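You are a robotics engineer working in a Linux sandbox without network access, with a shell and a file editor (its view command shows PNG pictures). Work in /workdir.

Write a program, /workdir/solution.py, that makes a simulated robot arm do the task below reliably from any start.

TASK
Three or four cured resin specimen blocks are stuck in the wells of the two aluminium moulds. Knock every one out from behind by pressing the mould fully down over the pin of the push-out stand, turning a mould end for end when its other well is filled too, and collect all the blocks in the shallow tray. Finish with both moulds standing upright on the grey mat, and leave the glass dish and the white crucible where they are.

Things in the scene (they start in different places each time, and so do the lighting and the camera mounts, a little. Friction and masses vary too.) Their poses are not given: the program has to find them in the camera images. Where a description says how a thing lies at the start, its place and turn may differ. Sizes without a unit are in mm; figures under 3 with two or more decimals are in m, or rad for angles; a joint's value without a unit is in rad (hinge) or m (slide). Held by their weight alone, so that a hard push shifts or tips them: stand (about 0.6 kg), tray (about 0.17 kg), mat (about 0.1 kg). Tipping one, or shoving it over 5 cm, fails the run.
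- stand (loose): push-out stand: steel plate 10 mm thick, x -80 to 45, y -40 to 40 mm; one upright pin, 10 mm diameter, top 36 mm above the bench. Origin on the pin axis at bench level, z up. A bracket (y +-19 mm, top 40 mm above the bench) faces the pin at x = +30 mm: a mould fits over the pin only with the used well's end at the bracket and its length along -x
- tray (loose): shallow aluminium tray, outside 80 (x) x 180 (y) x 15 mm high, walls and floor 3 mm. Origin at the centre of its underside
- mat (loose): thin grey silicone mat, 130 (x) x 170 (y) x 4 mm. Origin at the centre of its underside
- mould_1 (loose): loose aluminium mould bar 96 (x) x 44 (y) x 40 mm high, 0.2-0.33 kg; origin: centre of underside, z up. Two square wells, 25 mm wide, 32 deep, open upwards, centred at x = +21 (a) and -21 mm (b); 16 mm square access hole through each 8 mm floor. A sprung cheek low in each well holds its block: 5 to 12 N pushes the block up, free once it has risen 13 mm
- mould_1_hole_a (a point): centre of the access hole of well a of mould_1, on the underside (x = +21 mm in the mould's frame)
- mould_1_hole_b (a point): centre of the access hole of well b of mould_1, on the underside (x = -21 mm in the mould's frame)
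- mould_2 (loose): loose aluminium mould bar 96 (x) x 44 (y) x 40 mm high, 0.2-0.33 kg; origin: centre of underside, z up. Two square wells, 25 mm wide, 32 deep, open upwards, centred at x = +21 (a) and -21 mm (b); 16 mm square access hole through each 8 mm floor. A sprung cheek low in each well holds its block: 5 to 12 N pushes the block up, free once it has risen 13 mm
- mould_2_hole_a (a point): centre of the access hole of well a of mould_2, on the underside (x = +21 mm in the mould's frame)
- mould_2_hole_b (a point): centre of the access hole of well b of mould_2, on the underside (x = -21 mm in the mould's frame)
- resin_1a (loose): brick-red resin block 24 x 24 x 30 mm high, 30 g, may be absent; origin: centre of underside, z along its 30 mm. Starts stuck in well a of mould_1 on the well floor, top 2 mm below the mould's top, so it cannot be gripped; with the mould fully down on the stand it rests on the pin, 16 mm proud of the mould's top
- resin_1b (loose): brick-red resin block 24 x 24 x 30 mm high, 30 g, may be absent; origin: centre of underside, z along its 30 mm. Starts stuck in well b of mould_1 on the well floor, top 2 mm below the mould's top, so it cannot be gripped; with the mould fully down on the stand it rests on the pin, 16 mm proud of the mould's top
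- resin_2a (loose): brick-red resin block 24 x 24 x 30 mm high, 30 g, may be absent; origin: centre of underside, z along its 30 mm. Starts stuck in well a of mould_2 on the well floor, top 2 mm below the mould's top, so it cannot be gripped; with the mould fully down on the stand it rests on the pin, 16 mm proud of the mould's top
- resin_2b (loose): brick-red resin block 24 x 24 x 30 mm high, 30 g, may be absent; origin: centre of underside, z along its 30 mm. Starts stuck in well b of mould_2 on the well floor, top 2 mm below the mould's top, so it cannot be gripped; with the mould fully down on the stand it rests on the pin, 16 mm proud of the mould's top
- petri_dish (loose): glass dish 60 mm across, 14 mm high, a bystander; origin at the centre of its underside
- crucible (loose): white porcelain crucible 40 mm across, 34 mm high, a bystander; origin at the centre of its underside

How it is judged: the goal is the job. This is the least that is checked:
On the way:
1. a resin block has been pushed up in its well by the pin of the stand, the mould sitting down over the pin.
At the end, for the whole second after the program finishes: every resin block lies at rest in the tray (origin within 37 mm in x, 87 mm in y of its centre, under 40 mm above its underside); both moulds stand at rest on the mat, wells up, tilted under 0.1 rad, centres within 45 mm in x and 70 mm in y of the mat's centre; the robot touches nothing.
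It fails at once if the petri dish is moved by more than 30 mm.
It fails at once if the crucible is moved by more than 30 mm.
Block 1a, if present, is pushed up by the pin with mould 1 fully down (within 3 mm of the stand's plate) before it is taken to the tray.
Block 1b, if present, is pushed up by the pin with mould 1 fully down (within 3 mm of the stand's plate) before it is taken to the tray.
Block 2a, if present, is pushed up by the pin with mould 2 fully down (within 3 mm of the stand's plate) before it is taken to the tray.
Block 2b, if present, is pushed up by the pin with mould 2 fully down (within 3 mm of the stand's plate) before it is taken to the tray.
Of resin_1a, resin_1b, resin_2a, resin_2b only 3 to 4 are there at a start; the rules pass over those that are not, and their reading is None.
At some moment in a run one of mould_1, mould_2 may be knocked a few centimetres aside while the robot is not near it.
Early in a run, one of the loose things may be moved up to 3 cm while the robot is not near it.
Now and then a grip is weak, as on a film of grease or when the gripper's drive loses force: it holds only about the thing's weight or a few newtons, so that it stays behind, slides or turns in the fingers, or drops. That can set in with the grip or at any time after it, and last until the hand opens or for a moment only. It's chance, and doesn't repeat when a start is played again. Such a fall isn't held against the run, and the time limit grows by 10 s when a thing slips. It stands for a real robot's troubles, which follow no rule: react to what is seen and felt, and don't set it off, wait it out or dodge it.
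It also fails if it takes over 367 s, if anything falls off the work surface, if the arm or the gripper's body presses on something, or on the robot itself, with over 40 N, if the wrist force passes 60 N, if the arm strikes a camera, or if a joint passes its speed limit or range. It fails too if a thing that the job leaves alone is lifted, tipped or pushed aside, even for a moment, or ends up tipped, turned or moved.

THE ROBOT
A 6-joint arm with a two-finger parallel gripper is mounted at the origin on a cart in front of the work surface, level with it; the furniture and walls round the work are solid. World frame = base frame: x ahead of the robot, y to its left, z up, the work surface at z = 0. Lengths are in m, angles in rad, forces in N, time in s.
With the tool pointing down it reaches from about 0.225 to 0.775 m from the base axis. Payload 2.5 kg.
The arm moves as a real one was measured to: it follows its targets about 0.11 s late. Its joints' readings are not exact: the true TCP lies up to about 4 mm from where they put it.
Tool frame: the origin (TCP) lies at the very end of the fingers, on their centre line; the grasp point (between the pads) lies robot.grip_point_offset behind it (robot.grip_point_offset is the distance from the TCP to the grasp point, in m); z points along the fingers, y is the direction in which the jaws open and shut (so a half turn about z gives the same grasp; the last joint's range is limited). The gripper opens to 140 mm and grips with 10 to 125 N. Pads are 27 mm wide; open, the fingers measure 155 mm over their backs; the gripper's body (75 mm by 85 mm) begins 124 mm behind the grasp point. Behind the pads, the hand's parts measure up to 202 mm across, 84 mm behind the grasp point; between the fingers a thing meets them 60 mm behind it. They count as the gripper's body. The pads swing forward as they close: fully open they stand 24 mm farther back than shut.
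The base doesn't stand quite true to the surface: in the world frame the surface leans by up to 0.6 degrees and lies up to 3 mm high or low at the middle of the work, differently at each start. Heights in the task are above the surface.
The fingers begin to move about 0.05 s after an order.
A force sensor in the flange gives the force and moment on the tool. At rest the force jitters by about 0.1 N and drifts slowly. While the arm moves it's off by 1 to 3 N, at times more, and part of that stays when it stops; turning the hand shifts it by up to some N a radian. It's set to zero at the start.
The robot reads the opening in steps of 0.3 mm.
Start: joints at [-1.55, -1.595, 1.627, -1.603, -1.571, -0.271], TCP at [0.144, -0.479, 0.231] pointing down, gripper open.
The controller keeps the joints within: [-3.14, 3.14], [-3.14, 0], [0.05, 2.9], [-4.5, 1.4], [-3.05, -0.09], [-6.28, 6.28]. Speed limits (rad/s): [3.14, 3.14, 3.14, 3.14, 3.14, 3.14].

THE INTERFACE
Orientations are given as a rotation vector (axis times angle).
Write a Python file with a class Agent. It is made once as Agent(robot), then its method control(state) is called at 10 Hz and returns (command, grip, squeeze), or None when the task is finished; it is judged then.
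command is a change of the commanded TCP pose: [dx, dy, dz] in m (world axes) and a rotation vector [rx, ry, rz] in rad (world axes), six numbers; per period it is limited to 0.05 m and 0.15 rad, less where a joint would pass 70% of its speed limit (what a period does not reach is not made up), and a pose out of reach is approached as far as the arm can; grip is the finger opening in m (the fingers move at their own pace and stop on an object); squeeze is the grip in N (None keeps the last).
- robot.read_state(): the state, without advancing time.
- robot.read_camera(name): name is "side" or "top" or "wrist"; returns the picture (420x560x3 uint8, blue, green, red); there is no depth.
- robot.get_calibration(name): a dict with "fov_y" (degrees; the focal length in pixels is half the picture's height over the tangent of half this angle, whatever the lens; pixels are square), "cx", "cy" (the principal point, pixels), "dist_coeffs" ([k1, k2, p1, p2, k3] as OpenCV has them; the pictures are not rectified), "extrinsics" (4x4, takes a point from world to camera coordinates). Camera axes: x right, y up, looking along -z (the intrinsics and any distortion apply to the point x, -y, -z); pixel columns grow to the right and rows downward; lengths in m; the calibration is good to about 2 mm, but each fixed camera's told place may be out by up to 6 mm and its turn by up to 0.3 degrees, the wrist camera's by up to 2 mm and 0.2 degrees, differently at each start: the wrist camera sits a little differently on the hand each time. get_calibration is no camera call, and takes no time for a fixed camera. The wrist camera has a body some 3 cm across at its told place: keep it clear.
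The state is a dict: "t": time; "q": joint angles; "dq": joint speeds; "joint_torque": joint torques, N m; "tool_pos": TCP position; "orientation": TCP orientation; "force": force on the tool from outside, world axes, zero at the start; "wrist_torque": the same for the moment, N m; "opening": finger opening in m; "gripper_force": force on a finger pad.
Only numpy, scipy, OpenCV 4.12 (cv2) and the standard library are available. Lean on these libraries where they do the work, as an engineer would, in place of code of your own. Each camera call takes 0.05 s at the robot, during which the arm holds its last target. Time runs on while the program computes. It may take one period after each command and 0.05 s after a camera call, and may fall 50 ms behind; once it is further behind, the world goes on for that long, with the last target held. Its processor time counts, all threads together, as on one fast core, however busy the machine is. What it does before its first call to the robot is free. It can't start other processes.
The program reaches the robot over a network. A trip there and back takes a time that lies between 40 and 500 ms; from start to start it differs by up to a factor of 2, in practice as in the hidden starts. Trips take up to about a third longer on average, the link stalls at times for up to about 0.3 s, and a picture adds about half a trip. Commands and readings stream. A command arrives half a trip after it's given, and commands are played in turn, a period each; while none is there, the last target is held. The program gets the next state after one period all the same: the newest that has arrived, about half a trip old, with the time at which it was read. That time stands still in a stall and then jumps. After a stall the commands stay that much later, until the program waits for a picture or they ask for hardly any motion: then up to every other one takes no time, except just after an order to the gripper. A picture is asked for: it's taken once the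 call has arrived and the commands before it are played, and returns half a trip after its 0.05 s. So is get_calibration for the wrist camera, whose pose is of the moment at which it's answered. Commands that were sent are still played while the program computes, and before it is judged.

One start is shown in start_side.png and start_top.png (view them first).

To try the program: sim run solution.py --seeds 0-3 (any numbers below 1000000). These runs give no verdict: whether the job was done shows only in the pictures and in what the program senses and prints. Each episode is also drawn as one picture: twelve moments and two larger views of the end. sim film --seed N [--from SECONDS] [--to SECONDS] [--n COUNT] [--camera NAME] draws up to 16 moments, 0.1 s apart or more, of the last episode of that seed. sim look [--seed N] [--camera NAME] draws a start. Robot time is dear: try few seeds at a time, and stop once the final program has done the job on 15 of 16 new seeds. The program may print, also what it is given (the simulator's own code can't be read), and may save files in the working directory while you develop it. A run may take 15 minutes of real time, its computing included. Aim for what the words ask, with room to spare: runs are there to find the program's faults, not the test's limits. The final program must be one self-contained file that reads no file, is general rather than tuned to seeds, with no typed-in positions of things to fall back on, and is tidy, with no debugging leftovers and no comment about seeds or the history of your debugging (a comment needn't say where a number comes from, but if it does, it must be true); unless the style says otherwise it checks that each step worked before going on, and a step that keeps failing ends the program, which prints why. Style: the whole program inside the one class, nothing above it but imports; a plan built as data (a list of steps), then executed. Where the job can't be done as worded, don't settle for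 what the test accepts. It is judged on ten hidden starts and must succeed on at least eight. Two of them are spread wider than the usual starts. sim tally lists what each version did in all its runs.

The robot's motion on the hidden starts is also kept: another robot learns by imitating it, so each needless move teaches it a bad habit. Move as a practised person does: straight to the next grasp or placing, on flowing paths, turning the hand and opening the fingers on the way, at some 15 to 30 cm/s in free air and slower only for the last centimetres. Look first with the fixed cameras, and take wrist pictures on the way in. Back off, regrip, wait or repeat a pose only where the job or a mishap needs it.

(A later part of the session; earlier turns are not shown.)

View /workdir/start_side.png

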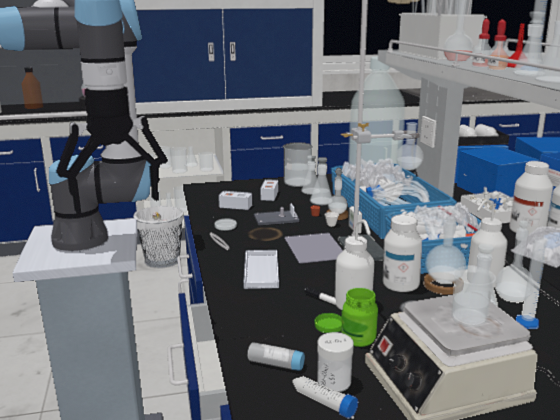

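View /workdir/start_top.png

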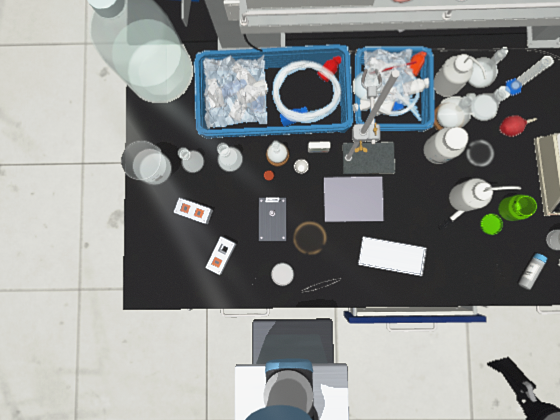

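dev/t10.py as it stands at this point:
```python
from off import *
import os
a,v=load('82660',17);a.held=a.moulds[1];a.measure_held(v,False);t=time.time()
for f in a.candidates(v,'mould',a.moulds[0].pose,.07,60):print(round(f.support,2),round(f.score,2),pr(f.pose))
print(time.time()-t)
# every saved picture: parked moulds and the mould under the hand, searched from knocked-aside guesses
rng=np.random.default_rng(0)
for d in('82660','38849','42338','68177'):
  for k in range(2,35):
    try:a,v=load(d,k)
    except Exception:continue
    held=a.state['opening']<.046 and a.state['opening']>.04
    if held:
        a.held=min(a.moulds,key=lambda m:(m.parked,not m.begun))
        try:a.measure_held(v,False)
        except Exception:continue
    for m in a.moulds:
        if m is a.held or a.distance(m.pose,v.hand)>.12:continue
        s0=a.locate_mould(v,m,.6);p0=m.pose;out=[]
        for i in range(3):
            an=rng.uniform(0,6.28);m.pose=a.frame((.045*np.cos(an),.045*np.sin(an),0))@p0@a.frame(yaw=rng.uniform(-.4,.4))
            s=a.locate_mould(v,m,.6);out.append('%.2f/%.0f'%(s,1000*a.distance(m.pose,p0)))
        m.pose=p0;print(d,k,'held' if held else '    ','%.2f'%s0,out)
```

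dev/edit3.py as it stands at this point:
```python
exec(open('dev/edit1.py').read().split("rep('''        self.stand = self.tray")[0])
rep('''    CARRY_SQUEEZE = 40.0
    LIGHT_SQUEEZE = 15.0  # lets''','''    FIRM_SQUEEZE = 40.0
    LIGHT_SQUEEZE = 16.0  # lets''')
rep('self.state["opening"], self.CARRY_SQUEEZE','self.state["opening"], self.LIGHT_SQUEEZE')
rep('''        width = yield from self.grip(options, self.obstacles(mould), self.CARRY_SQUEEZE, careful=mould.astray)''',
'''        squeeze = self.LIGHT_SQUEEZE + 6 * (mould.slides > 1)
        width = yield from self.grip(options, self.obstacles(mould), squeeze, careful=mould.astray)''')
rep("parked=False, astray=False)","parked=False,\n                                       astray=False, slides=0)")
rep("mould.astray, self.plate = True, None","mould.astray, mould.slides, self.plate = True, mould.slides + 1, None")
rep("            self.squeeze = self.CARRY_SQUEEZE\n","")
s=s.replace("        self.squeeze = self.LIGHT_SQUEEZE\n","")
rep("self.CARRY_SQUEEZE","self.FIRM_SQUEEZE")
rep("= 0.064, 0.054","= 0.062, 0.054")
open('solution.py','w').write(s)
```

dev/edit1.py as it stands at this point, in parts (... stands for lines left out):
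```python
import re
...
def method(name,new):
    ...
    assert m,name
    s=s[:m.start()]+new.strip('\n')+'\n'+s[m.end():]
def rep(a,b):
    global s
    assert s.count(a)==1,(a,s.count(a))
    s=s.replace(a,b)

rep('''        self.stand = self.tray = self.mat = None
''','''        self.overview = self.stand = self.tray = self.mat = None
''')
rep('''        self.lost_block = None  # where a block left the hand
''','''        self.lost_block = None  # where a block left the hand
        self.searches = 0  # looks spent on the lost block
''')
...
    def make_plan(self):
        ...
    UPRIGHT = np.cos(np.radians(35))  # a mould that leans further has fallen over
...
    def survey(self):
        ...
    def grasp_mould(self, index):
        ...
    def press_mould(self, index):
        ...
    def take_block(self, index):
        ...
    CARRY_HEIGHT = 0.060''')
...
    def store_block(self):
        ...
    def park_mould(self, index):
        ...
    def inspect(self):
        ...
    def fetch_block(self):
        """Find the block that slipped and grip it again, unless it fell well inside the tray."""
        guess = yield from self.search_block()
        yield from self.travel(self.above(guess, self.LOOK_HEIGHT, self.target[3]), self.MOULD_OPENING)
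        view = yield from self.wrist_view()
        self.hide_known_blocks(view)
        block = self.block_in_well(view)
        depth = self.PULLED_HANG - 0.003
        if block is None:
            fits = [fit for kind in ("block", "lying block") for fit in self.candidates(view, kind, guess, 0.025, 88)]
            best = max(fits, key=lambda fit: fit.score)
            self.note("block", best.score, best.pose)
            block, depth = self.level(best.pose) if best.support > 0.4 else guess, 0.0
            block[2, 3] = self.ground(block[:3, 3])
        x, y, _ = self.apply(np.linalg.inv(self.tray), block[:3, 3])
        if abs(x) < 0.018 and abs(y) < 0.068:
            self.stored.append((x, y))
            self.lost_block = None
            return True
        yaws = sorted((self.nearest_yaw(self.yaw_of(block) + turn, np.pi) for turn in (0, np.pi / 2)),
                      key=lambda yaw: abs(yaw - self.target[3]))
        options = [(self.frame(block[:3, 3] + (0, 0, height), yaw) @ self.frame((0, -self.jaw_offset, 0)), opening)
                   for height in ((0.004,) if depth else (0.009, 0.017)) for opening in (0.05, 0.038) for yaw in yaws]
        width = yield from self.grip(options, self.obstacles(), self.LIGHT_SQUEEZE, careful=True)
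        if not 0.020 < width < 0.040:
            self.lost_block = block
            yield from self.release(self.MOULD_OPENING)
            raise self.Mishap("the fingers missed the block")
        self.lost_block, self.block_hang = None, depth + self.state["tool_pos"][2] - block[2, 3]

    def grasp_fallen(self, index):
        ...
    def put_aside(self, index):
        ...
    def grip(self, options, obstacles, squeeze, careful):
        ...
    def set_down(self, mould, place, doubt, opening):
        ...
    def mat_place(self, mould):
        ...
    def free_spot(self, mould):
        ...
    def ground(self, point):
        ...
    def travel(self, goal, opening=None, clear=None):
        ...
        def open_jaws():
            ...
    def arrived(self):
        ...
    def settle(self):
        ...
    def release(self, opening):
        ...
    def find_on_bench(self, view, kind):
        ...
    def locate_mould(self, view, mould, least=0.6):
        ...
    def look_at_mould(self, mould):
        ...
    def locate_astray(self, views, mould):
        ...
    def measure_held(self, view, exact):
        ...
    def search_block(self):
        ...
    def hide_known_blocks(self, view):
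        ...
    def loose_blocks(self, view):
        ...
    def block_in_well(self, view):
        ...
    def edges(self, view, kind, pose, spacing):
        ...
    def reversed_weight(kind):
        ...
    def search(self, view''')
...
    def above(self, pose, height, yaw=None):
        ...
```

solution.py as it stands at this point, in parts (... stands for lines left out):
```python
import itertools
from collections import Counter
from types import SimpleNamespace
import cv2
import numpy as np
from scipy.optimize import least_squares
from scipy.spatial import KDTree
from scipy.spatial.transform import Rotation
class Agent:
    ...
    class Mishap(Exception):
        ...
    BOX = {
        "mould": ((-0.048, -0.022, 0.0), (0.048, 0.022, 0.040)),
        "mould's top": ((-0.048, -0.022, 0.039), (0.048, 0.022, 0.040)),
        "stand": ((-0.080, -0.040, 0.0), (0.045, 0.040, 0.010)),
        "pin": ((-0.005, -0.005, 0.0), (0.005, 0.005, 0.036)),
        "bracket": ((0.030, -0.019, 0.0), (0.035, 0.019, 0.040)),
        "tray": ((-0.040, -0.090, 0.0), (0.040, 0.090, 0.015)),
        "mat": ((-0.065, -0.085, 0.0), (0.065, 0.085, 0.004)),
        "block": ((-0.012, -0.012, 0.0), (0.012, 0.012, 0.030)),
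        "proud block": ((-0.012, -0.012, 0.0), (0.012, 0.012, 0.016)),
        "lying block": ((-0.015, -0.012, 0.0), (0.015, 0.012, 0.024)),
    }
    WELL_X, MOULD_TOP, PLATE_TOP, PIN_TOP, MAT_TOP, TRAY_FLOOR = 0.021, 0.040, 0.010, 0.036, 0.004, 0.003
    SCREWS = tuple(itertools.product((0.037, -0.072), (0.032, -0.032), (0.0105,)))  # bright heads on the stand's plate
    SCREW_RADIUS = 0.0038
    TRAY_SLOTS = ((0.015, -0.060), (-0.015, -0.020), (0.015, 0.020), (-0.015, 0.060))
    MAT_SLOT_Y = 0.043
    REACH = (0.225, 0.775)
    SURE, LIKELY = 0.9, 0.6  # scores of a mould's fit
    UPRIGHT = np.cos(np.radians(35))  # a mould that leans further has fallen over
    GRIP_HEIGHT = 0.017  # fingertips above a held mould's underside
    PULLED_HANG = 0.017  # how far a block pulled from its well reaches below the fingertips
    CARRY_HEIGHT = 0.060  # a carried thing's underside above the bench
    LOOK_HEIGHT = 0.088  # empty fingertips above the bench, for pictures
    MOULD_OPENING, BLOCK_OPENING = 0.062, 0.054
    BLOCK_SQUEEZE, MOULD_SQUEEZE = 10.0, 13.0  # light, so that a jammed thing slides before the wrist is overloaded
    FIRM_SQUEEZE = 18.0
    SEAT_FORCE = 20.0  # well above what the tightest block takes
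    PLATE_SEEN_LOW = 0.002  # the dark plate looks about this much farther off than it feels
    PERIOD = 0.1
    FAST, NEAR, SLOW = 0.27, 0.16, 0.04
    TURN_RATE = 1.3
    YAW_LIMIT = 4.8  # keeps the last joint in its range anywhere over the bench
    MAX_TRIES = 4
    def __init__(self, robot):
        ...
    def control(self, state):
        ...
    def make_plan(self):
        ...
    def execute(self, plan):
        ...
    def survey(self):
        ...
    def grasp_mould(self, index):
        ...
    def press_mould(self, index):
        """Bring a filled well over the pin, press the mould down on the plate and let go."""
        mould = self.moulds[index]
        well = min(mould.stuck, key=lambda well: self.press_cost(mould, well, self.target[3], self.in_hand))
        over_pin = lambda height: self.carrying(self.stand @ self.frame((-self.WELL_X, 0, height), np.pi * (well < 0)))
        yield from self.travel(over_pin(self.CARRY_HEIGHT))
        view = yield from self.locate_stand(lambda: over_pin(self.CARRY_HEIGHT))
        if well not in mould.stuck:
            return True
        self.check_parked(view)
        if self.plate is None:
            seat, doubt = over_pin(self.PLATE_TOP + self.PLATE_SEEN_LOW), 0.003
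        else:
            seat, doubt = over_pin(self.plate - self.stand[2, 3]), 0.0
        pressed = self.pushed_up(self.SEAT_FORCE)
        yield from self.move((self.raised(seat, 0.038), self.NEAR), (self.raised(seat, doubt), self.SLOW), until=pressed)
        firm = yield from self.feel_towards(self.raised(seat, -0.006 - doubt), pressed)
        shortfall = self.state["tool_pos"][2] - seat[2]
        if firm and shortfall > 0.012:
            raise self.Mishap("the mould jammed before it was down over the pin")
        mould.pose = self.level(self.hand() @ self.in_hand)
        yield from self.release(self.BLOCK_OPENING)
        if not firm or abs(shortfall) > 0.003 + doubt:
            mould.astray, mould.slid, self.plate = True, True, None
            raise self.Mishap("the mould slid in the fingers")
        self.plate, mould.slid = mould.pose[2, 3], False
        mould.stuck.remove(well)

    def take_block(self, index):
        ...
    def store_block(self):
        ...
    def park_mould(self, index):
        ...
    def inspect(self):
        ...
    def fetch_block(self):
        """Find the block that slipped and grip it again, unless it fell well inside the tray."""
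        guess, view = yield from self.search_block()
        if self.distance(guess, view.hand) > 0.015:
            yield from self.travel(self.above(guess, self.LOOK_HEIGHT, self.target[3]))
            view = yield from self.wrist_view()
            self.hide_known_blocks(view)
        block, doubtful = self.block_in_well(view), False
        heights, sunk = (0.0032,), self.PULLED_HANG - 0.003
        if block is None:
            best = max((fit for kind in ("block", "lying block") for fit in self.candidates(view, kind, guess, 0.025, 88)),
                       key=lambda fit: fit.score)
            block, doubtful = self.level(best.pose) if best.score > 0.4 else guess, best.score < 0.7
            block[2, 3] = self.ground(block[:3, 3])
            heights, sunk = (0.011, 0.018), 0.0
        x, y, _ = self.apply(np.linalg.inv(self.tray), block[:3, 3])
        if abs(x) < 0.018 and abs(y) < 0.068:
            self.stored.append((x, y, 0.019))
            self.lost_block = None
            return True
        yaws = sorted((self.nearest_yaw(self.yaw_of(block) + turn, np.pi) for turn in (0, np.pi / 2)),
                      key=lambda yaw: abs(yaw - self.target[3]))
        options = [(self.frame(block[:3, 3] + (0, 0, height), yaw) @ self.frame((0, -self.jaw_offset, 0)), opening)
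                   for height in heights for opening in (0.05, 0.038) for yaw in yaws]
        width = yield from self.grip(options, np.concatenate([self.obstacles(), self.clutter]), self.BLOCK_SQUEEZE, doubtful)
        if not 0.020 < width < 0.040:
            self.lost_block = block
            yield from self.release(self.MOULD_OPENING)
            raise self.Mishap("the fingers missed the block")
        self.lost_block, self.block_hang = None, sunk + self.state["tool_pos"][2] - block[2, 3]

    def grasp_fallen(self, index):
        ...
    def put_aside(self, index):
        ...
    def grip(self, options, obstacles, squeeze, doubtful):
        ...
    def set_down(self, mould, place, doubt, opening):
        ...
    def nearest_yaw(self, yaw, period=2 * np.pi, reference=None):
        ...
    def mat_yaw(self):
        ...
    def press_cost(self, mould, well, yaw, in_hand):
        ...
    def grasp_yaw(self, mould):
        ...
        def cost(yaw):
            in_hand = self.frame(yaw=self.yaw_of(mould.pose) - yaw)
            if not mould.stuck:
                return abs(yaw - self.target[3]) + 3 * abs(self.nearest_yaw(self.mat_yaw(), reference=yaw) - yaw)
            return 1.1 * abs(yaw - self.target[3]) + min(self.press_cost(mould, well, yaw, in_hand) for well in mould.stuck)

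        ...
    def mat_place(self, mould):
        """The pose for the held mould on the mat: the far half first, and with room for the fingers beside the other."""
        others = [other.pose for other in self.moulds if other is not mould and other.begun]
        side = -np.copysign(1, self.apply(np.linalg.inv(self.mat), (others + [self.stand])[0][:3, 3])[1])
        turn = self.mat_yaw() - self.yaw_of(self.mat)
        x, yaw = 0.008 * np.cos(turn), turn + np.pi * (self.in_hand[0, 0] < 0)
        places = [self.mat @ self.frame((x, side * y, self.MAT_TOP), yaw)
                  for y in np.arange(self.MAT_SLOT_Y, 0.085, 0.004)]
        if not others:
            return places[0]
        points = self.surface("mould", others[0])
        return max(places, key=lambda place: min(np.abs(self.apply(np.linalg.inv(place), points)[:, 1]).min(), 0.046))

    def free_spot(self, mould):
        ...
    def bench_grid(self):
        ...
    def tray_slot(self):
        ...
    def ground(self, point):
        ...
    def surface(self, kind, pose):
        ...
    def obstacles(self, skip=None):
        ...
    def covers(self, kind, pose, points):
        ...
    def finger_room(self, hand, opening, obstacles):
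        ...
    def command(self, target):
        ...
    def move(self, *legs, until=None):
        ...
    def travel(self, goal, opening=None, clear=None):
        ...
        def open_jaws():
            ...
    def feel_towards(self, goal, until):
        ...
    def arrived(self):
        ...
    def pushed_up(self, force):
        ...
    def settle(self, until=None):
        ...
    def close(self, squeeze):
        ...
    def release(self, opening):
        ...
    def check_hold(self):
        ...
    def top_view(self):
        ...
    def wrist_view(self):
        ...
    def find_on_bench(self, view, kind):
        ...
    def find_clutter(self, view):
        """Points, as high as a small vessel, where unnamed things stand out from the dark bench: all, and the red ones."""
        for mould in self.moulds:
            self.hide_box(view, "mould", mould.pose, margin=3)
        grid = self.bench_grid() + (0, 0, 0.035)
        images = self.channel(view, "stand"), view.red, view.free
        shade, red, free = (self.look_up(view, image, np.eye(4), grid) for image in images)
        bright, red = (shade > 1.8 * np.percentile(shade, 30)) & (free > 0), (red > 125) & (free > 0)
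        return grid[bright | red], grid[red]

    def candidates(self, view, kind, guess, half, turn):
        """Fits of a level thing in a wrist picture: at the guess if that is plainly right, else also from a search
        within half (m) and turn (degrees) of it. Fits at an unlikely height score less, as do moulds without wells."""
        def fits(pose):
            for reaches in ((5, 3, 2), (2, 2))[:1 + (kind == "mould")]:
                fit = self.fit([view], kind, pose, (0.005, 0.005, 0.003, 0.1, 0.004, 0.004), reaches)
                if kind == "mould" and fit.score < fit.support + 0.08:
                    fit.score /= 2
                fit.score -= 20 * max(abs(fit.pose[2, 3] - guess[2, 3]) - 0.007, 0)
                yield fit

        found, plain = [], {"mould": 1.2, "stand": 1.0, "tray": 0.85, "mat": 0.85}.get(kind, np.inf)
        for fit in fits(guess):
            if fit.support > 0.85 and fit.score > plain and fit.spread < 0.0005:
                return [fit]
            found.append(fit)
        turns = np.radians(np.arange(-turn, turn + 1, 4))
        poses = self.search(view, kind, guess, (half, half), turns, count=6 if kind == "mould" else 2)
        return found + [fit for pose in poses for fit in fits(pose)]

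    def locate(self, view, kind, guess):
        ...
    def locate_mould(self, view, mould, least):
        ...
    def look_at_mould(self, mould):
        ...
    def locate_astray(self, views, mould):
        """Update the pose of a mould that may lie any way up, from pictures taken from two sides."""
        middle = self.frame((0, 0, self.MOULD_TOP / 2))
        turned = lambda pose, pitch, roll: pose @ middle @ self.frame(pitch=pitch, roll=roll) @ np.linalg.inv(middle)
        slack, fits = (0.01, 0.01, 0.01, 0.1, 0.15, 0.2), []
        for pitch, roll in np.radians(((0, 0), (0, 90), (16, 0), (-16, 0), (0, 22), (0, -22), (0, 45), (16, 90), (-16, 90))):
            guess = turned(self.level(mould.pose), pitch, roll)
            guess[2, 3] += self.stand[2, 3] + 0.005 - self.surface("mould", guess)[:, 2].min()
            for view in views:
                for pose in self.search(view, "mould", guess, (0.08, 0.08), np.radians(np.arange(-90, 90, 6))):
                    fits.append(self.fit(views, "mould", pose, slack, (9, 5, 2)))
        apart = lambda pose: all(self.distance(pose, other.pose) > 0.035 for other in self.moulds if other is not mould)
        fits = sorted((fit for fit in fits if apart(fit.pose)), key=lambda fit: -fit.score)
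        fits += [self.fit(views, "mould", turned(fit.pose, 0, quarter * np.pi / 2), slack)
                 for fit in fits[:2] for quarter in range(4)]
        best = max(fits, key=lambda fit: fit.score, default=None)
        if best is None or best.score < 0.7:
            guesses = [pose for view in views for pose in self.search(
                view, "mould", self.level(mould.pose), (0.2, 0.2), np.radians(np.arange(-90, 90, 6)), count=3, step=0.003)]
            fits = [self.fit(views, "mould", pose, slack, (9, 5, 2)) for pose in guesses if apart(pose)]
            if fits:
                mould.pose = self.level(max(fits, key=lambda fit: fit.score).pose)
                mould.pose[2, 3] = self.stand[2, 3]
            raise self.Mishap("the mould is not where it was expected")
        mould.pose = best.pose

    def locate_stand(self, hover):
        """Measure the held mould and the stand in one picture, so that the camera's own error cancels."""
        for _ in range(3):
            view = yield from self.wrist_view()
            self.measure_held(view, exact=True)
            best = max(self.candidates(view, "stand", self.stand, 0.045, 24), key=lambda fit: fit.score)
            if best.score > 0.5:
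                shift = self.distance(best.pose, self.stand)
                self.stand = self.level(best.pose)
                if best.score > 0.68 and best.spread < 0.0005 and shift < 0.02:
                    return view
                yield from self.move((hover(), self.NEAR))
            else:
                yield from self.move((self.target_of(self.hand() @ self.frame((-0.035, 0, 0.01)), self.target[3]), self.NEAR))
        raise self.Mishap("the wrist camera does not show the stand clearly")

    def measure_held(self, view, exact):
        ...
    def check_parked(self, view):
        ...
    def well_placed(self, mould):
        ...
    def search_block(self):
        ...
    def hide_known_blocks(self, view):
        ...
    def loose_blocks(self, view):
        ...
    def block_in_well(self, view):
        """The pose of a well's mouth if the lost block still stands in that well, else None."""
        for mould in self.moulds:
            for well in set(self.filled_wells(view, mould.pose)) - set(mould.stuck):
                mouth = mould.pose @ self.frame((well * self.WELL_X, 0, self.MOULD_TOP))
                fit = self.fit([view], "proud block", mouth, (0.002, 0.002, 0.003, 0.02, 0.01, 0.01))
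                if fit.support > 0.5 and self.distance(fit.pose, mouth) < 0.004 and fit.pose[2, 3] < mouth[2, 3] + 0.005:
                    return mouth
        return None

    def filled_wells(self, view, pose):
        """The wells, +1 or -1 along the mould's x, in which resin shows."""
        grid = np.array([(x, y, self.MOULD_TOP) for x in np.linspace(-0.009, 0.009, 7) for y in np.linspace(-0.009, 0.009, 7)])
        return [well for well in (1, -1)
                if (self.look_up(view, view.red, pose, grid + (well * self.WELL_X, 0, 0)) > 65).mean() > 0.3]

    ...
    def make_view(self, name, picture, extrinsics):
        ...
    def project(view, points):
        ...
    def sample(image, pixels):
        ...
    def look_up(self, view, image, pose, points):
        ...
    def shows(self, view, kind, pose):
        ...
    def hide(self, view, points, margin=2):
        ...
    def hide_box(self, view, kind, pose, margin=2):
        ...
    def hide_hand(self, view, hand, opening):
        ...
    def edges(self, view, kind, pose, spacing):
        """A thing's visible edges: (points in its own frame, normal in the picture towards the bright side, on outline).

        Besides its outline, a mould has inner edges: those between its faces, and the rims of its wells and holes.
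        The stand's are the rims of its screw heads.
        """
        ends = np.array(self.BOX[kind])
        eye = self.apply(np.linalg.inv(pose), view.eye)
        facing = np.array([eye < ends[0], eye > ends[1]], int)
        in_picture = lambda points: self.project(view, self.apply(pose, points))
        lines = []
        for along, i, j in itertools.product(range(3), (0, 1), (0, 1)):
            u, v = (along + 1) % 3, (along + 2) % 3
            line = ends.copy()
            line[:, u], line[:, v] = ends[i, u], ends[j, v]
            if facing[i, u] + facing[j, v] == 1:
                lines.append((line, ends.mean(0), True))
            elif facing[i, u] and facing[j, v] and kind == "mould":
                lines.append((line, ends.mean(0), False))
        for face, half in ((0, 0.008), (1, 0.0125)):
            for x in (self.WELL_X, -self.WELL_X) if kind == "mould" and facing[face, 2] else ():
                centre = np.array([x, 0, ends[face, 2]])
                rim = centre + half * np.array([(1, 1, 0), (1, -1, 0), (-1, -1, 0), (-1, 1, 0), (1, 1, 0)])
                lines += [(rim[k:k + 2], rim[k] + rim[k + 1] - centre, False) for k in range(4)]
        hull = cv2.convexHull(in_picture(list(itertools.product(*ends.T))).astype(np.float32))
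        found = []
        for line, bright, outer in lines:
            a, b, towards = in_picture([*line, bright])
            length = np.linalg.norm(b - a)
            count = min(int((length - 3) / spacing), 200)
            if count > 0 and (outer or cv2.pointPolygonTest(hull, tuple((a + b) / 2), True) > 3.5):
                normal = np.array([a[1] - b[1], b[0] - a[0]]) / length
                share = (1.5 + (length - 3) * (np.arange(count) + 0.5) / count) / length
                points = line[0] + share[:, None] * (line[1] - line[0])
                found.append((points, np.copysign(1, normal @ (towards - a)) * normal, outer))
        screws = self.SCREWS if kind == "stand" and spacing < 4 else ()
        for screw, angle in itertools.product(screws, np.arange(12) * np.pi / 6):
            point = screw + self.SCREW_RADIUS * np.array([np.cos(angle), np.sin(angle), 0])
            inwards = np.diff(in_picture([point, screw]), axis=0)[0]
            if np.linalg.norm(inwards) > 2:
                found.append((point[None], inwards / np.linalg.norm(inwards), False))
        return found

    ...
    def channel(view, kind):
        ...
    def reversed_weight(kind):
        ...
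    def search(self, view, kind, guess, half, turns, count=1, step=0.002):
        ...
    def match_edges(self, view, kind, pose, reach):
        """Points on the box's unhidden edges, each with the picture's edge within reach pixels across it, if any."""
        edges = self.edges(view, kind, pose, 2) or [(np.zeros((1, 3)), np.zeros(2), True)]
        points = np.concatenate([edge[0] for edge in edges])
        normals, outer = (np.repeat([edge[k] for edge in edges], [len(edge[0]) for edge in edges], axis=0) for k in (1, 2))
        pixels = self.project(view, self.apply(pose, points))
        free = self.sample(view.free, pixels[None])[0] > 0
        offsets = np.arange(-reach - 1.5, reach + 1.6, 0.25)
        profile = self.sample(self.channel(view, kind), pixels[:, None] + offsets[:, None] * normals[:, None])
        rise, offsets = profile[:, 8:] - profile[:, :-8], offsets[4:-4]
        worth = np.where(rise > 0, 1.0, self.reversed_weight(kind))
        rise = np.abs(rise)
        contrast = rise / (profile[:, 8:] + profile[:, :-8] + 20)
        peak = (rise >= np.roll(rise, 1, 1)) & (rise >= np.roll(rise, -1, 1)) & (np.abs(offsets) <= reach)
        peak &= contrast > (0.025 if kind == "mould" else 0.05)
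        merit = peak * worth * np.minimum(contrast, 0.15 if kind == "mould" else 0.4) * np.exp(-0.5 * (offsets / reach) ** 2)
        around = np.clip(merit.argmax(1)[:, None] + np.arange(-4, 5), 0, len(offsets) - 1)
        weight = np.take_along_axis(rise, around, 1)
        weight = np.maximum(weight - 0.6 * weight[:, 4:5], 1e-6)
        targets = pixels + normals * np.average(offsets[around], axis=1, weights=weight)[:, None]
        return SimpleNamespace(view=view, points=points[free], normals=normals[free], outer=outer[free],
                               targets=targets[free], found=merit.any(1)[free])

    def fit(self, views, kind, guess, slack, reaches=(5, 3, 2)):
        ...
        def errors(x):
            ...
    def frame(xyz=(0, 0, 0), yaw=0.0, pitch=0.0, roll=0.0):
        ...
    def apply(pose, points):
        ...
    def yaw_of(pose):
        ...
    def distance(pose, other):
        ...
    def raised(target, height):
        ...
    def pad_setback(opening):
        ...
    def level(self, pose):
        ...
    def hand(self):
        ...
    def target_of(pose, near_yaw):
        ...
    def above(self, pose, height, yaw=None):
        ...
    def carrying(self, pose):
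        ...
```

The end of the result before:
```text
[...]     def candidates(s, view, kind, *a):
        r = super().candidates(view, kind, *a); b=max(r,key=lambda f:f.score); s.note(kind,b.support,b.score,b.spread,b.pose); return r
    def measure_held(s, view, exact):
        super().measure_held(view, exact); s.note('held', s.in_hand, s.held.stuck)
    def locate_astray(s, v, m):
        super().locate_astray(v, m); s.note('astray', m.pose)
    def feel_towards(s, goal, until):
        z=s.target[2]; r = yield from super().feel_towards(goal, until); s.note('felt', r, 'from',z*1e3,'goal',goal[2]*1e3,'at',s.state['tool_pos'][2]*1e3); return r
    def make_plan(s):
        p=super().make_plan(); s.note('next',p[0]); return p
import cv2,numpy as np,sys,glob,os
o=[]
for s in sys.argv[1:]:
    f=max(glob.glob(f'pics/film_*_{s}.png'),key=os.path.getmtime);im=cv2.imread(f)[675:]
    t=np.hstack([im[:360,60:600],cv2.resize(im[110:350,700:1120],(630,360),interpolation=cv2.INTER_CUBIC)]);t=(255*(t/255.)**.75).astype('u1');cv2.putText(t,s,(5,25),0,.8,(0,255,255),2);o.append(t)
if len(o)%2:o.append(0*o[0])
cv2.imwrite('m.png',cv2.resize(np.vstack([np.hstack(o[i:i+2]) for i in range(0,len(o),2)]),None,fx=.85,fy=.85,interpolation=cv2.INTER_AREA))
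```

```bash
cd /workdir && python3 dev/t10.py > dev/t10_before.txt 2>&1; cat > dev/edit12.py <<'EOF'
exec(open('dev/edit1.py').read().split("rep('''        self.stand = self.tray")[0])
rep('''        return found + [fit for pose in poses for fit in fits(pose)]
''','''        found += [fit for pose in poses for fit in fits(pose)]
        best = max(found, key=lambda fit: fit.score)
        if kind == "mould" and best.score < plain:  # a fit can catch on a neighbouring parallel edge
            for shift in ((0.006, 0, 0), (-0.006, 0, 0), (0, 0.005, 0), (0, -0.005, 0)):
                found += fits(self.frame((*best.pose[:2, 3], guess[2, 3]), self.yaw_of(best.pose)) @ self.frame(shift))
        return found
''')
open('solution.py','w').write(s)
EOF
cp solution.py dev/sol_v11.py; python3 dev/edit12.py; python3 dev/t10.py > dev/t10_after.txt 2>&1; paste dev/t10_before.txt dev/t10_after.txt | cut -c1-170; awk 'length>120{print FILENAME":"NR": "length}' solution.py
```

```text
0.53 0.16 [ 605.9 -293.8   -1.6][175.1   0.    0. ]	0.53 0.16 [ 605.9 -293.8   -1.6][175.1   0.    0. ]
0.0 0.0 [ 607.2 -290.    -1.1][175.1   0.    0. ]	0.0 0.0 [ 607.2 -290.    -1.1][175.1   0.    0. ]
0.63 0.18 [ 598.2 -293.3   -2. ][175.1   0.   -0. ]	0.63 0.18 [ 598.2 -293.3   -2. ][175.1   0.   -0. ]
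0.63 0.18 [ 598.2 -293.4   -2. ][175.1   0.   -0. ]	0.63 0.18 [ 598.2 -293.4   -2. ][175.1   0.   -0. ]
0.63 0.27 [ 656.2 -298.    -1.5][175.3  -0.    0. ]	0.63 0.27 [ 656.2 -298.    -1.5][175.3  -0.    0. ]
0.62 0.26 [ 654.8 -298.1   -1.9][175.1   0.    0. ]	0.62 0.26 [ 654.8 -298.1   -1.9][175.1   0.    0. ]
0.69 0.33 [ 656.2 -276.5   -1.4][-179.5    0.    -0. ]	0.69 0.33 [ 656.2 -276.5   -1.4][-179.5    0.    -0. ]
0.44 0.22 [ 651.8 -276.3   -1.3][-179.1   -0.    -0. ]	0.44 0.22 [ 651.8 -276.3   -1.3][-179.1   -0.    -0. ]
0.55 0.25 [ 671.8 -299.1   -1. ][175.4   0.    0. ]	0.55 0.25 [ 671.8 -299.1   -1. ][175.4   0.    0. ]
0.46 0.19 [ 666.2 -299.1   -1.6][174.9  -0.    0. ]	0.46 0.19 [ 666.2 -299.1   -1.6][174.9  -0.    0. ]
0.56 0.26 [ 644.9 -297.2   -1.7][175.1   0.    0. ]	0.56 0.26 [ 644.9 -297.2   -1.7][175.1   0.    0. ]
0.56 0.25 [ 644.4 -297.1   -1.6][175.1  -0.    0. ]	0.56 0.25 [ 644.4 -297.1   -1.6][175.1  -0.    0. ]
0.57 0.26 [ 672.3 -298.8   -1.3][176.1   0.   -0. ]	0.57 0.26 [ 672.3 -298.8   -1.3][176.1   0.   -0. ]
0.33 0.14 [ 677.  -299.3   -0.6][175.4  -0.   -0. ]	0.33 0.14 [ 677.  -299.3   -0.6][175.4  -0.   -0. ]
0.19997596740722656	0.7 0.94 [ 645.7 -276.6   -1.7][-179.3    0.    -0. ]
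82660 2      1.53 ['1.53/0', '1.53/0', '1.53/0']	0.43 0.23 [ 649.5 -276.2   -1.3][-178.9    0.    -0. ]
82660 5      1.49 ['1.50/0', '1.49/0', '1.49/0']	0.43 0.24 [ 660.3 -276.5   -1.8][-179.4    0.    -0. ]
82660 8      1.49 ['1.49/0', '1.49/0', '1.49/0']	0.41 0.23 [ 660.3 -276.5   -1.7][-179.4    0.    -0. ]
82660 10      1.50 ['1.50/0', '1.50/0', '1.50/0']	0.59 0.25 [ 656.1 -284.3   -0.4][-179.5   -0.    -0. ]
82660 13      1.52 ['1.52/0', '0.85/5', '1.52/0']	0.43 0.17 [ 656.2 -281.5   -1.1][-179.5   -0.     0. ]
82660 16      1.36 ['1.36/0', '1.36/0', '1.36/0']	0.55 0.24 [ 656.2 -267.1   -1.7][-179.8    0.     0. ]
82660 17 held 0.33 ['0.23/45', '0.93/41', '0.19/45']	0.35 0.14 [ 656.1 -271.6   -1.1][-179.5   -0.     0. ]
82660 18      1.42 ['1.42/0', '1.42/0', '1.42/0']	0.24262619018554688
38849 2      1.35 ['1.32/0', '1.32/0', '1.32/0']	82660 2      1.53 ['1.53/0', '1.53/0', '1.53/0']
38849 6      1.12 ['1.11/0', '1.11/0', '1.11/0']	82660 5      1.49 ['1.50/0', '1.49/0', '1.49/0']
38849 10      1.39 ['1.39/0', '1.39/0', '1.39/0']	82660 8      1.49 ['1.49/0', '1.49/0', '1.49/0']
38849 12      1.27 ['1.28/0', '1.27/0', '1.27/0']	82660 10      1.50 ['1.50/0', '1.50/0', '1.50/0']
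38849 16      1.22 ['1.19/0', '1.20/0', '1.21/0']	82660 13      1.52 ['1.52/0', '1.52/0', '1.52/0']
38849 20      1.31 ['0.83/5', '1.31/0', '0.41/45']	82660 16      1.36 ['1.36/0', '1.36/0', '1.36/0']
38849 21 held 0.94 ['0.71/14', '0.95/0', '0.75/4']	82660 17 held 0.94 ['0.42/45', '0.94/0', '0.94/0']
38849 22      1.11 ['0.89/5', '1.10/0', '1.10/0']	82660 18      1.42 ['1.42/0', '1.42/0', '1.42/0']
38849 22      1.31 ['1.32/0', '1.31/0', '0.48/45']	38849 2      1.35 ['1.32/0', '1.32/0', '1.32/0']
42338 2      1.36 ['1.37/0', '1.38/0', '1.37/0']	38849 6      1.12 ['1.11/0', '1.12/0', '1.11/0']
42338 4      0.37 ['0.38/45', '0.37/45', '0.38/45']	38849 10      1.39 ['1.39/0', '1.39/0', '1.39/0']
42338 5      0.56 ['0.57/45', '0.53/45', '0.55/45']	38849 12      1.27 ['1.28/0', '1.27/0', '1.27/0']
42338 8      1.34 ['1.33/0', '1.34/0', '1.33/0']	38849 16      1.22 ['1.20/0', '1.21/0', '1.21/0']
42338 9      0.56 ['0.55/45', '0.24/45', '0.56/45']	38849 20      1.31 ['1.34/0', '1.31/0', '1.31/0']
42338 10      0.36 ['0.35/45', '0.31/45', '0.36/45']	38849 21 held 0.94 ['0.71/14', '0.95/0', '0.93/0']
42338 11      0.41 ['0.38/45', '0.40/45', '0.38/45']	38849 22      1.11 ['1.11/0', '1.10/0', '1.10/0']
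42338 12      0.80 ['0.73/7', '0.73/7', '0.73/1']	38849 22      1.31 ['1.32/0', '1.31/0', '1.31/0']
42338 13      0.25 ['0.25/45', '0.24/45', '0.13/45']	42338 2      1.36 ['1.37/0', '1.38/0', '1.37/0']
42338 14      0.21 ['0.19/45', '0.18/45', '0.14/45']	42338 4      0.41 ['0.40/45', '0.39/45', '0.38/45']
42338 15      1.26 ['1.24/0', '1.25/0', '1.24/0']	42338 5      0.58 ['0.57/45', '0.58/45', '0.59/45']
42338 18      1.07 ['1.07/0', '1.07/0', '1.07/0']	42338 8      1.34 ['1.33/0', '1.34/0', '1.33/0']
42338 19      1.22 ['1.27/0', '1.29/0', '1.28/0']	42338 9      0.56 ['0.55/45', '0.56/45', '0.56/45']
42338 21      1.48 ['1.47/0', '1.47/0', '1.47/0']	42338 10      0.36 ['0.36/45', '0.36/45', '0.36/45']
42338 22      0.89 ['1.40/16', '1.39/16', '1.39/16']	42338 11      0.41 ['0.40/45', '0.41/45', '0.40/45']
42338 23      1.42 ['1.42/0', '1.42/0', '1.42/0']	42338 12      0.80 ['0.85/17', '0.85/17', '0.79/0']
42338 29      1.35 ['0.45/45', '1.35/0', '1.35/0']	42338 13      0.25 ['0.25/45', '0.24/45', '0.24/45']
42338 32      1.40 ['1.40/0', '1.40/0', '1.40/0']	42338 14      0.21 ['0.22/45', '0.21/45', '0.20/45']
42338 33 held 1.29 ['0.75/2', '0.56/45', '0.75/2']	42338 15      1.26 ['1.24/0', '1.25/0', '1.24/0']
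42338 34      1.27 ['1.26/0', '1.26/0', '1.25/0']	42338 18      1.07 ['1.07/0', '1.07/0', '1.07/0']
42338 34      1.41 ['1.41/0', '1.41/0', '1.05/6']	42338 19      1.22 ['1.27/0', '1.29/0', '1.28/0']
68177 2      1.30 ['1.28/0', '1.27/0', '1.26/0']	42338 21      1.48 ['1.47/0', '1.47/0', '1.47/0']
68177 3      1.28 ['1.28/0', '1.28/0', '1.28/0']	42338 22      0.96 ['1.39/9', '1.41/9', '1.39/9']
68177 4      1.28 ['1.28/0', '1.29/0', '1.29/0']	42338 23      1.42 ['1.42/0', '1.42/0', '1.42/0']
68177 6      1.45 ['1.45/0', '1.45/0', '1.44/0']	42338 29      1.35 ['1.35/0', '1.35/0', '1.35/0']
68177 7      0.97 ['0.97/0', '0.98/0', '0.97/0']	42338 32      1.40 ['1.40/0', '1.40/0', '1.40/0']
68177 11      1.32 ['1.32/0', '1.32/0', '1.31/0']	42338 33 held 1.29 ['1.26/1', '0.66/10', '1.27/1']
68177 12      0.28 ['0.59/45', '0.15/45', '1.61/145']	42338 34      1.27 ['1.26/0', '1.26/0', '1.25/0']
68177 13      0.24 ['0.19/45', '0.37/45', '0.36/45']	42338 34      1.41 ['1.41/0', '1.41/0', '1.42/0']
68177 14      0.27 ['0.15/45', '0.33/45', '0.19/45']	68177 2      1.30 ['1.28/0', '1.27/0', '1.26/0']
68177 15      0.25 ['0.43/45', '0.43/45', '0.51/45']	68177 3      1.28 ['1.28/0', '1.28/0', '1.28/0']
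68177 16      0.28 ['0.14/45', '0.59/45', '0.16/45']	68177 4      1.28 ['1.28/0', '1.29/0', '1.29/0']
68177 17      0.24 ['1.23/146', '0.42/45', '0.19/45']	68177 6      1.45 ['1.45/0', '1.45/0', '1.44/0']
68177 18      0.18 ['0.30/45', '0.51/45', '0.16/45']	68177 7      1.08 ['1.08/0', '1.08/0', '1.08/0']
68177 19      0.25 ['0.19/45', '0.46/45', '0.27/45']	68177 11      1.32 ['1.32/0', '1.32/0', '1.31/0']
68177 20      0.32 ['0.14/45', '0.14/45', '0.14/45']	68177 12      0.30 ['1.60/145', '0.16/45', '1.61/145']
68177 21      0.25 ['0.60/154', '0.19/45', '0.42/45']	68177 13      0.25 ['0.19/45', '0.41/45', '0.39/45']
	68177 14      0.27 ['0.25/45', '0.41/45', '0.41/45']
	68177 15      0.25 ['0.50/45', '0.44/45', '0.77/153']
	68177 16      0.37 ['0.14/45', '1.60/145', '0.40/45']
	68177 17      0.25 ['1.23/146', '0.42/45', '0.19/45']
	68177 18      0.18 ['0.43/45', '0.51/45', '0.16/45']
	68177 19      0.25 ['0.19/45', '0.48/45', '0.35/45']
	68177 20      0.33 ['0.14/45', '0.14/45', '0.14/45']
	68177 21      0.25 ['0.74/148', '0.19/45', '0.43/45']
solution.py:204: 121
solution.py:290: 123
solution.py:304: 125
solution.py:400: 124
solution.py:406: 121
solution.py:624: 123
solution.py:696: 125
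solution.py:709: 123
solution.py:730: 126
solution.py:819: 121
solution.py:825: 127
solution.py:884: 121
solution.py:988: 123
solution.py:999: 125
```

```bash
cd /workdir && cat > dev/edit13.py <<'EOF'
exec(open('dev/edit1.py').read().split("rep('''        self.stand = self.tray")[0])
rep('''        yield from self.move((self.raised(seat, 0.038), self.NEAR), (self.raised(seat, doubt), self.SLOW), until=pressed)
''','''        yield from self.move((self.raised(seat, 0.038), self.NEAR), (self.raised(seat, doubt), self.SLOW),
                             until=pressed)
''')
rep('''            best = max((fit for kind in ("block", "lying block") for fit in self.candidates(view, kind, guess, 0.025, 88)),
                       key=lambda fit: fit.score)
''','''            fits = [fit for kind in ("block", "lying block") for fit in self.candidates(view, kind, guess, 0.025, 88)]
            best = max(fits, key=lambda fit: fit.score)
''')
rep('''        width = yield from self.grip(options, np.concatenate([self.obstacles(), self.clutter]), self.BLOCK_SQUEEZE, doubtful)
''','''        obstacles = np.concatenate([self.obstacles(), self.clutter])
        width = yield from self.grip(options, obstacles, self.BLOCK_SQUEEZE, doubtful)
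''')
rep('''            return 1.1 * abs(yaw - self.target[3]) + min(self.press_cost(mould, well, yaw, in_hand) for well in mould.stuck)
''','''            later = min(self.press_cost(mould, well, yaw, in_hand) for well in mould.stuck)
            return 1.1 * abs(yaw - self.target[3]) + later
''')
rep('''"""The pose for the held mould on the mat: the far half first, and with room for the fingers beside the other."""''','''"""The held mould's pose on the mat: the far half first, and with room for the fingers beside the other."""''')
rep('''"""Points, as high as a small vessel, where unnamed things stand out from the dark bench: all, and the red ones."""''','''"""Points, as high as a small vessel, where unnamed things stand out from the bench: all, and the red ones."""''')
rep('''        for pitch, roll in np.radians(((0, 0), (0, 90), (16, 0), (-16, 0), (0, 22), (0, -22), (0, 45), (16, 90), (-16, 90))):
''','''        leans = ((0, 0), (0, 90), (16, 0), (-16, 0), (0, 22), (0, -22), (0, 45), (16, 90), (-16, 90))
        turns = np.radians(np.arange(-90, 90, 6))
        for pitch, roll in np.radians(leans):
''')
rep('''(0.08, 0.08), np.radians(np.arange(-90, 90, 6))):''','''(0.08, 0.08), turns):''')
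rep('''            guesses = [pose for view in views for pose in self.search(
                view, "mould", self.level(mould.pose), (0.2, 0.2), np.radians(np.arange(-90, 90, 6)), count=3, step=0.003)]
''','''            guesses = [pose for view in views for pose in self.search(
                view, "mould", self.level(mould.pose), (0.2, 0.2), turns, count=3, step=0.003)]
''')
rep('''                yield from self.move((self.target_of(self.hand() @ self.frame((-0.035, 0, 0.01)), self.target[3]), self.NEAR))
''','''                aside = self.hand() @ self.frame((-0.035, 0, 0.01))
                yield from self.move((self.target_of(aside, self.target[3]), self.NEAR))
''')
rep('''                if fit.support > 0.5 and self.distance(fit.pose, mouth) < 0.004 and fit.pose[2, 3] < mouth[2, 3] + 0.005:
''','''                seated = self.distance(fit.pose, mouth) < 0.004 and fit.pose[2, 3] < mouth[2, 3] + 0.005
                if fit.support > 0.5 and seated:
''')
rep('''        grid = np.array([(x, y, self.MOULD_TOP) for x in np.linspace(-0.009, 0.009, 7) for y in np.linspace(-0.009, 0.009, 7)])
''','''        across = np.linspace(-0.009, 0.009, 7)
        grid = np.array([(x, y, self.MOULD_TOP) for x in across for y in across])
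''')
rep('''"""A thing's visible edges: (points in its own frame, normal in the picture towards the bright side, on outline).''','''"""A thing's visible edges: (points in its frame, normal in the picture towards the bright side, on outline).''')
rep('''        normals, outer = (np.repeat([edge[k] for edge in edges], [len(edge[0]) for edge in edges], axis=0) for k in (1, 2))
''','''        counts = [len(edge[0]) for edge in edges]
        normals, outer = (np.repeat([edge[k] for edge in edges], counts, axis=0) for k in (1, 2))
''')
rep('''        merit = peak * worth * np.minimum(contrast, 0.15 if kind == "mould" else 0.4) * np.exp(-0.5 * (offsets / reach) ** 2)
''','''        nearness = np.exp(-0.5 * (offsets / reach) ** 2)
        merit = peak * worth * np.minimum(contrast, 0.15 if kind == "mould" else 0.4) * nearness
''')
open('solution.py','w').write(s)
EOF
python3 dev/edit13.py; awk 'length>120{print FILENAME":"NR": "length}' solution.py; python3 -m pyflakes solution.py 2>/dev/null; cat solution.py dev/wrap.py > dev/run.py; sim run dev/run.py --seeds 106 2>&1 | tail -90
```

```text
seed 106: ran (85.8 s, 1.72 s of it while the program computed)
  peaks (forces smoothed over 0.04 s; joint_speed as a share of its limit): {'wrist_N': 31.61, 'joint_speed': 0.51}
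  printed:
    tag 82660
      0.2 #1 next ('grasp_mould', 0)
      5.4 #2 mould 1 1.53 0.000267 [579.5 235.5  -1.5][57.5  0.   0. ]
      6.8 #2 next ('press_mould', 0)
      8.9 #3 held [ -0.5  -0.1 -17.8][-0.1  0.   0. ] [1, -1]
      8.9 #3 stand 1 1.11 0.000246 [504.5  32.8  -4.3][25.2  0.   0. ]
      11.4 #3 felt True from 28.5 goal 16.5 at 24.2
      15.4 #4 tray 0.918 0.918 0.00024 [ 419.8 -303.5   -3.1][-6.9  0.   0. ]
      16.7 #4 next ('grasp_mould', 0)
      19.4 #5 mould 1 1.5 0.000288 [486.3  23.9   6.8][25.3  0.   0. ]
      20.6 #5 next ('press_mould', 0)
      24.1 #6 held [ -0.1  -0.1 -17.4][0.  0.1 0. ] [-1]
      24.1 #6 stand 1 1.11 0.000236 [506.5  33.   -4.8][24.9  0.  -0. ]
      26.1 #6 felt True from 23.7 goal 17.7 at 23.4
      29.8 #7 tray 1 1 0.00017 [ 418.6 -303.7   -4.5][-7. -0.  0.]
      31.1 #7 next ('grasp_mould', 0)
      33.6 #8 mould 1 1.44 0.000286 [488.3  24.    7. ][-155.     0.1    0. ]
      34.8 #8 next ('park_mould', 0)
      37.4 #9 held [ -0.2   0.  -17.7][-0.1  0.4  0. ] []
      37.4 #9 mat 1 1 0.000185 [ 618.9 -247.9   -5. ][-4.9 -0.  -0. ]
      39.0 #9 felt True from 18.7 goal 9.66 at 16.2
      42.9 #10 mould 1 1.5 0.000332 [423.5 305.   -1.8][ 6.1 -0.1 -0. ]
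      44.1 #10 next ('press_mould', 1)
      46.4 #11 held [ -0.6  -0.  -17.8][-179.9   -0.3    0. ] [1, -1]
      46.4 #11 stand 1 1.11 0.000204 [506.5  33.   -4.9][25.  0.  0.]
      48.2 #11 felt True from 23.8 goal 17.8 at 24.1
      51.8 #12 tray 0.943 0.943 0.000148 [ 418.8 -303.5   -4.6][-7. -0. -0.]
      53.1 #12 next ('grasp_mould', 1)
      55.4 #13 mould 1 1.52 0.000273 [488.4  23.8   6.9][25.1 -0.1 -0. ]
      56.7 #13 next ('press_mould', 1)
      60.4 #14 held [ -0.2  -0.  -17.3][179.9  -0.4   0. ] [-1]
      60.4 #14 stand 0.817 0.923 0.000273 [504.2  32.9  -5.2][25.3  0.  -0. ]
      62.4 #14 felt True from 23.6 goal 17.6 at 23.4
      65.9 #15 tray 0.913 0.913 0.000188 [ 419.6 -302.9   -5.6][-6.9 -0.   0.1]
      67.2 #15 next ('grasp_mould', 1)
      70.3 #16 mould 0.876 1.37 0.000294 [486.3  23.6   6.3][-154.6    0.1   -0. ]
      71.5 #16 next ('park_mould', 1)
      73.6 #17 held [ -0.    0.  -17.2][-0.   0.2  0. ] []
      73.6 #17 mould 0.7 0.939 0.000731 [ 645.7 -276.5   -1.7][-179.3    0.    -0. ]
      73.6 #17 mat 1 1 0.00016 [ 618.8 -248.    -5.9][-4.9 -0.  -0. ]
      75.4 #17 felt True from 17.4 goal 8.36 at 16
      77.1 #18 mould 0.961 1.37 0.000359 [ 615.4 -200.9   -1.2][175.3   0.    0. ]
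      77.1 #18 mould 0.961 1.37 0.000355 [ 615.4 -200.9   -1.2][175.3   0.    0. ]
    77.1 s, inspect: a mould is out of place on the mat
      77.1 #18 next ('grasp_mould', 0)
      78.4 #19 mould 0.956 1.39 0.000328 [ 645.4 -276.5   -1.5][-179.6    0.1    0. ]
      78.4 #19 mould 0.976 1.61 0.000351 [ 615.3 -200.8   -1.3][175.4   0.   -0.2]
      79.7 #19 next ('park_mould', 0)
      81.0 #20 held [ -0.1  -0.  -17.1][-0.1  0.3  0. ] []
      81.0 #20 mould 0.86 1.47 0.000455 [ 615.3 -200.4   -1.2][175.3   0.1  -0.1]
      81.0 #20 mat 1 1 0.000198 [ 618.6 -247.6   -5.5][-4.8  0.   0. ]
      82.7 #20 felt True from 17.6 goal 8.63 at 15.2
      84.4 #21 mould 0.977 1.42 0.00033 [ 607.4 -290.3   -2.2][175.3   0.    0. ]
      84.4 #21 mould 0.914 1.47 0.000481 [ 615.1 -200.3   -1.5][175.3   0.   -0.1]
    Done: 4 blocks in the tray, both moulds on the mat.
seed 106 drawn, picture: /workdir/pics/film_28_106.png
1 run
```

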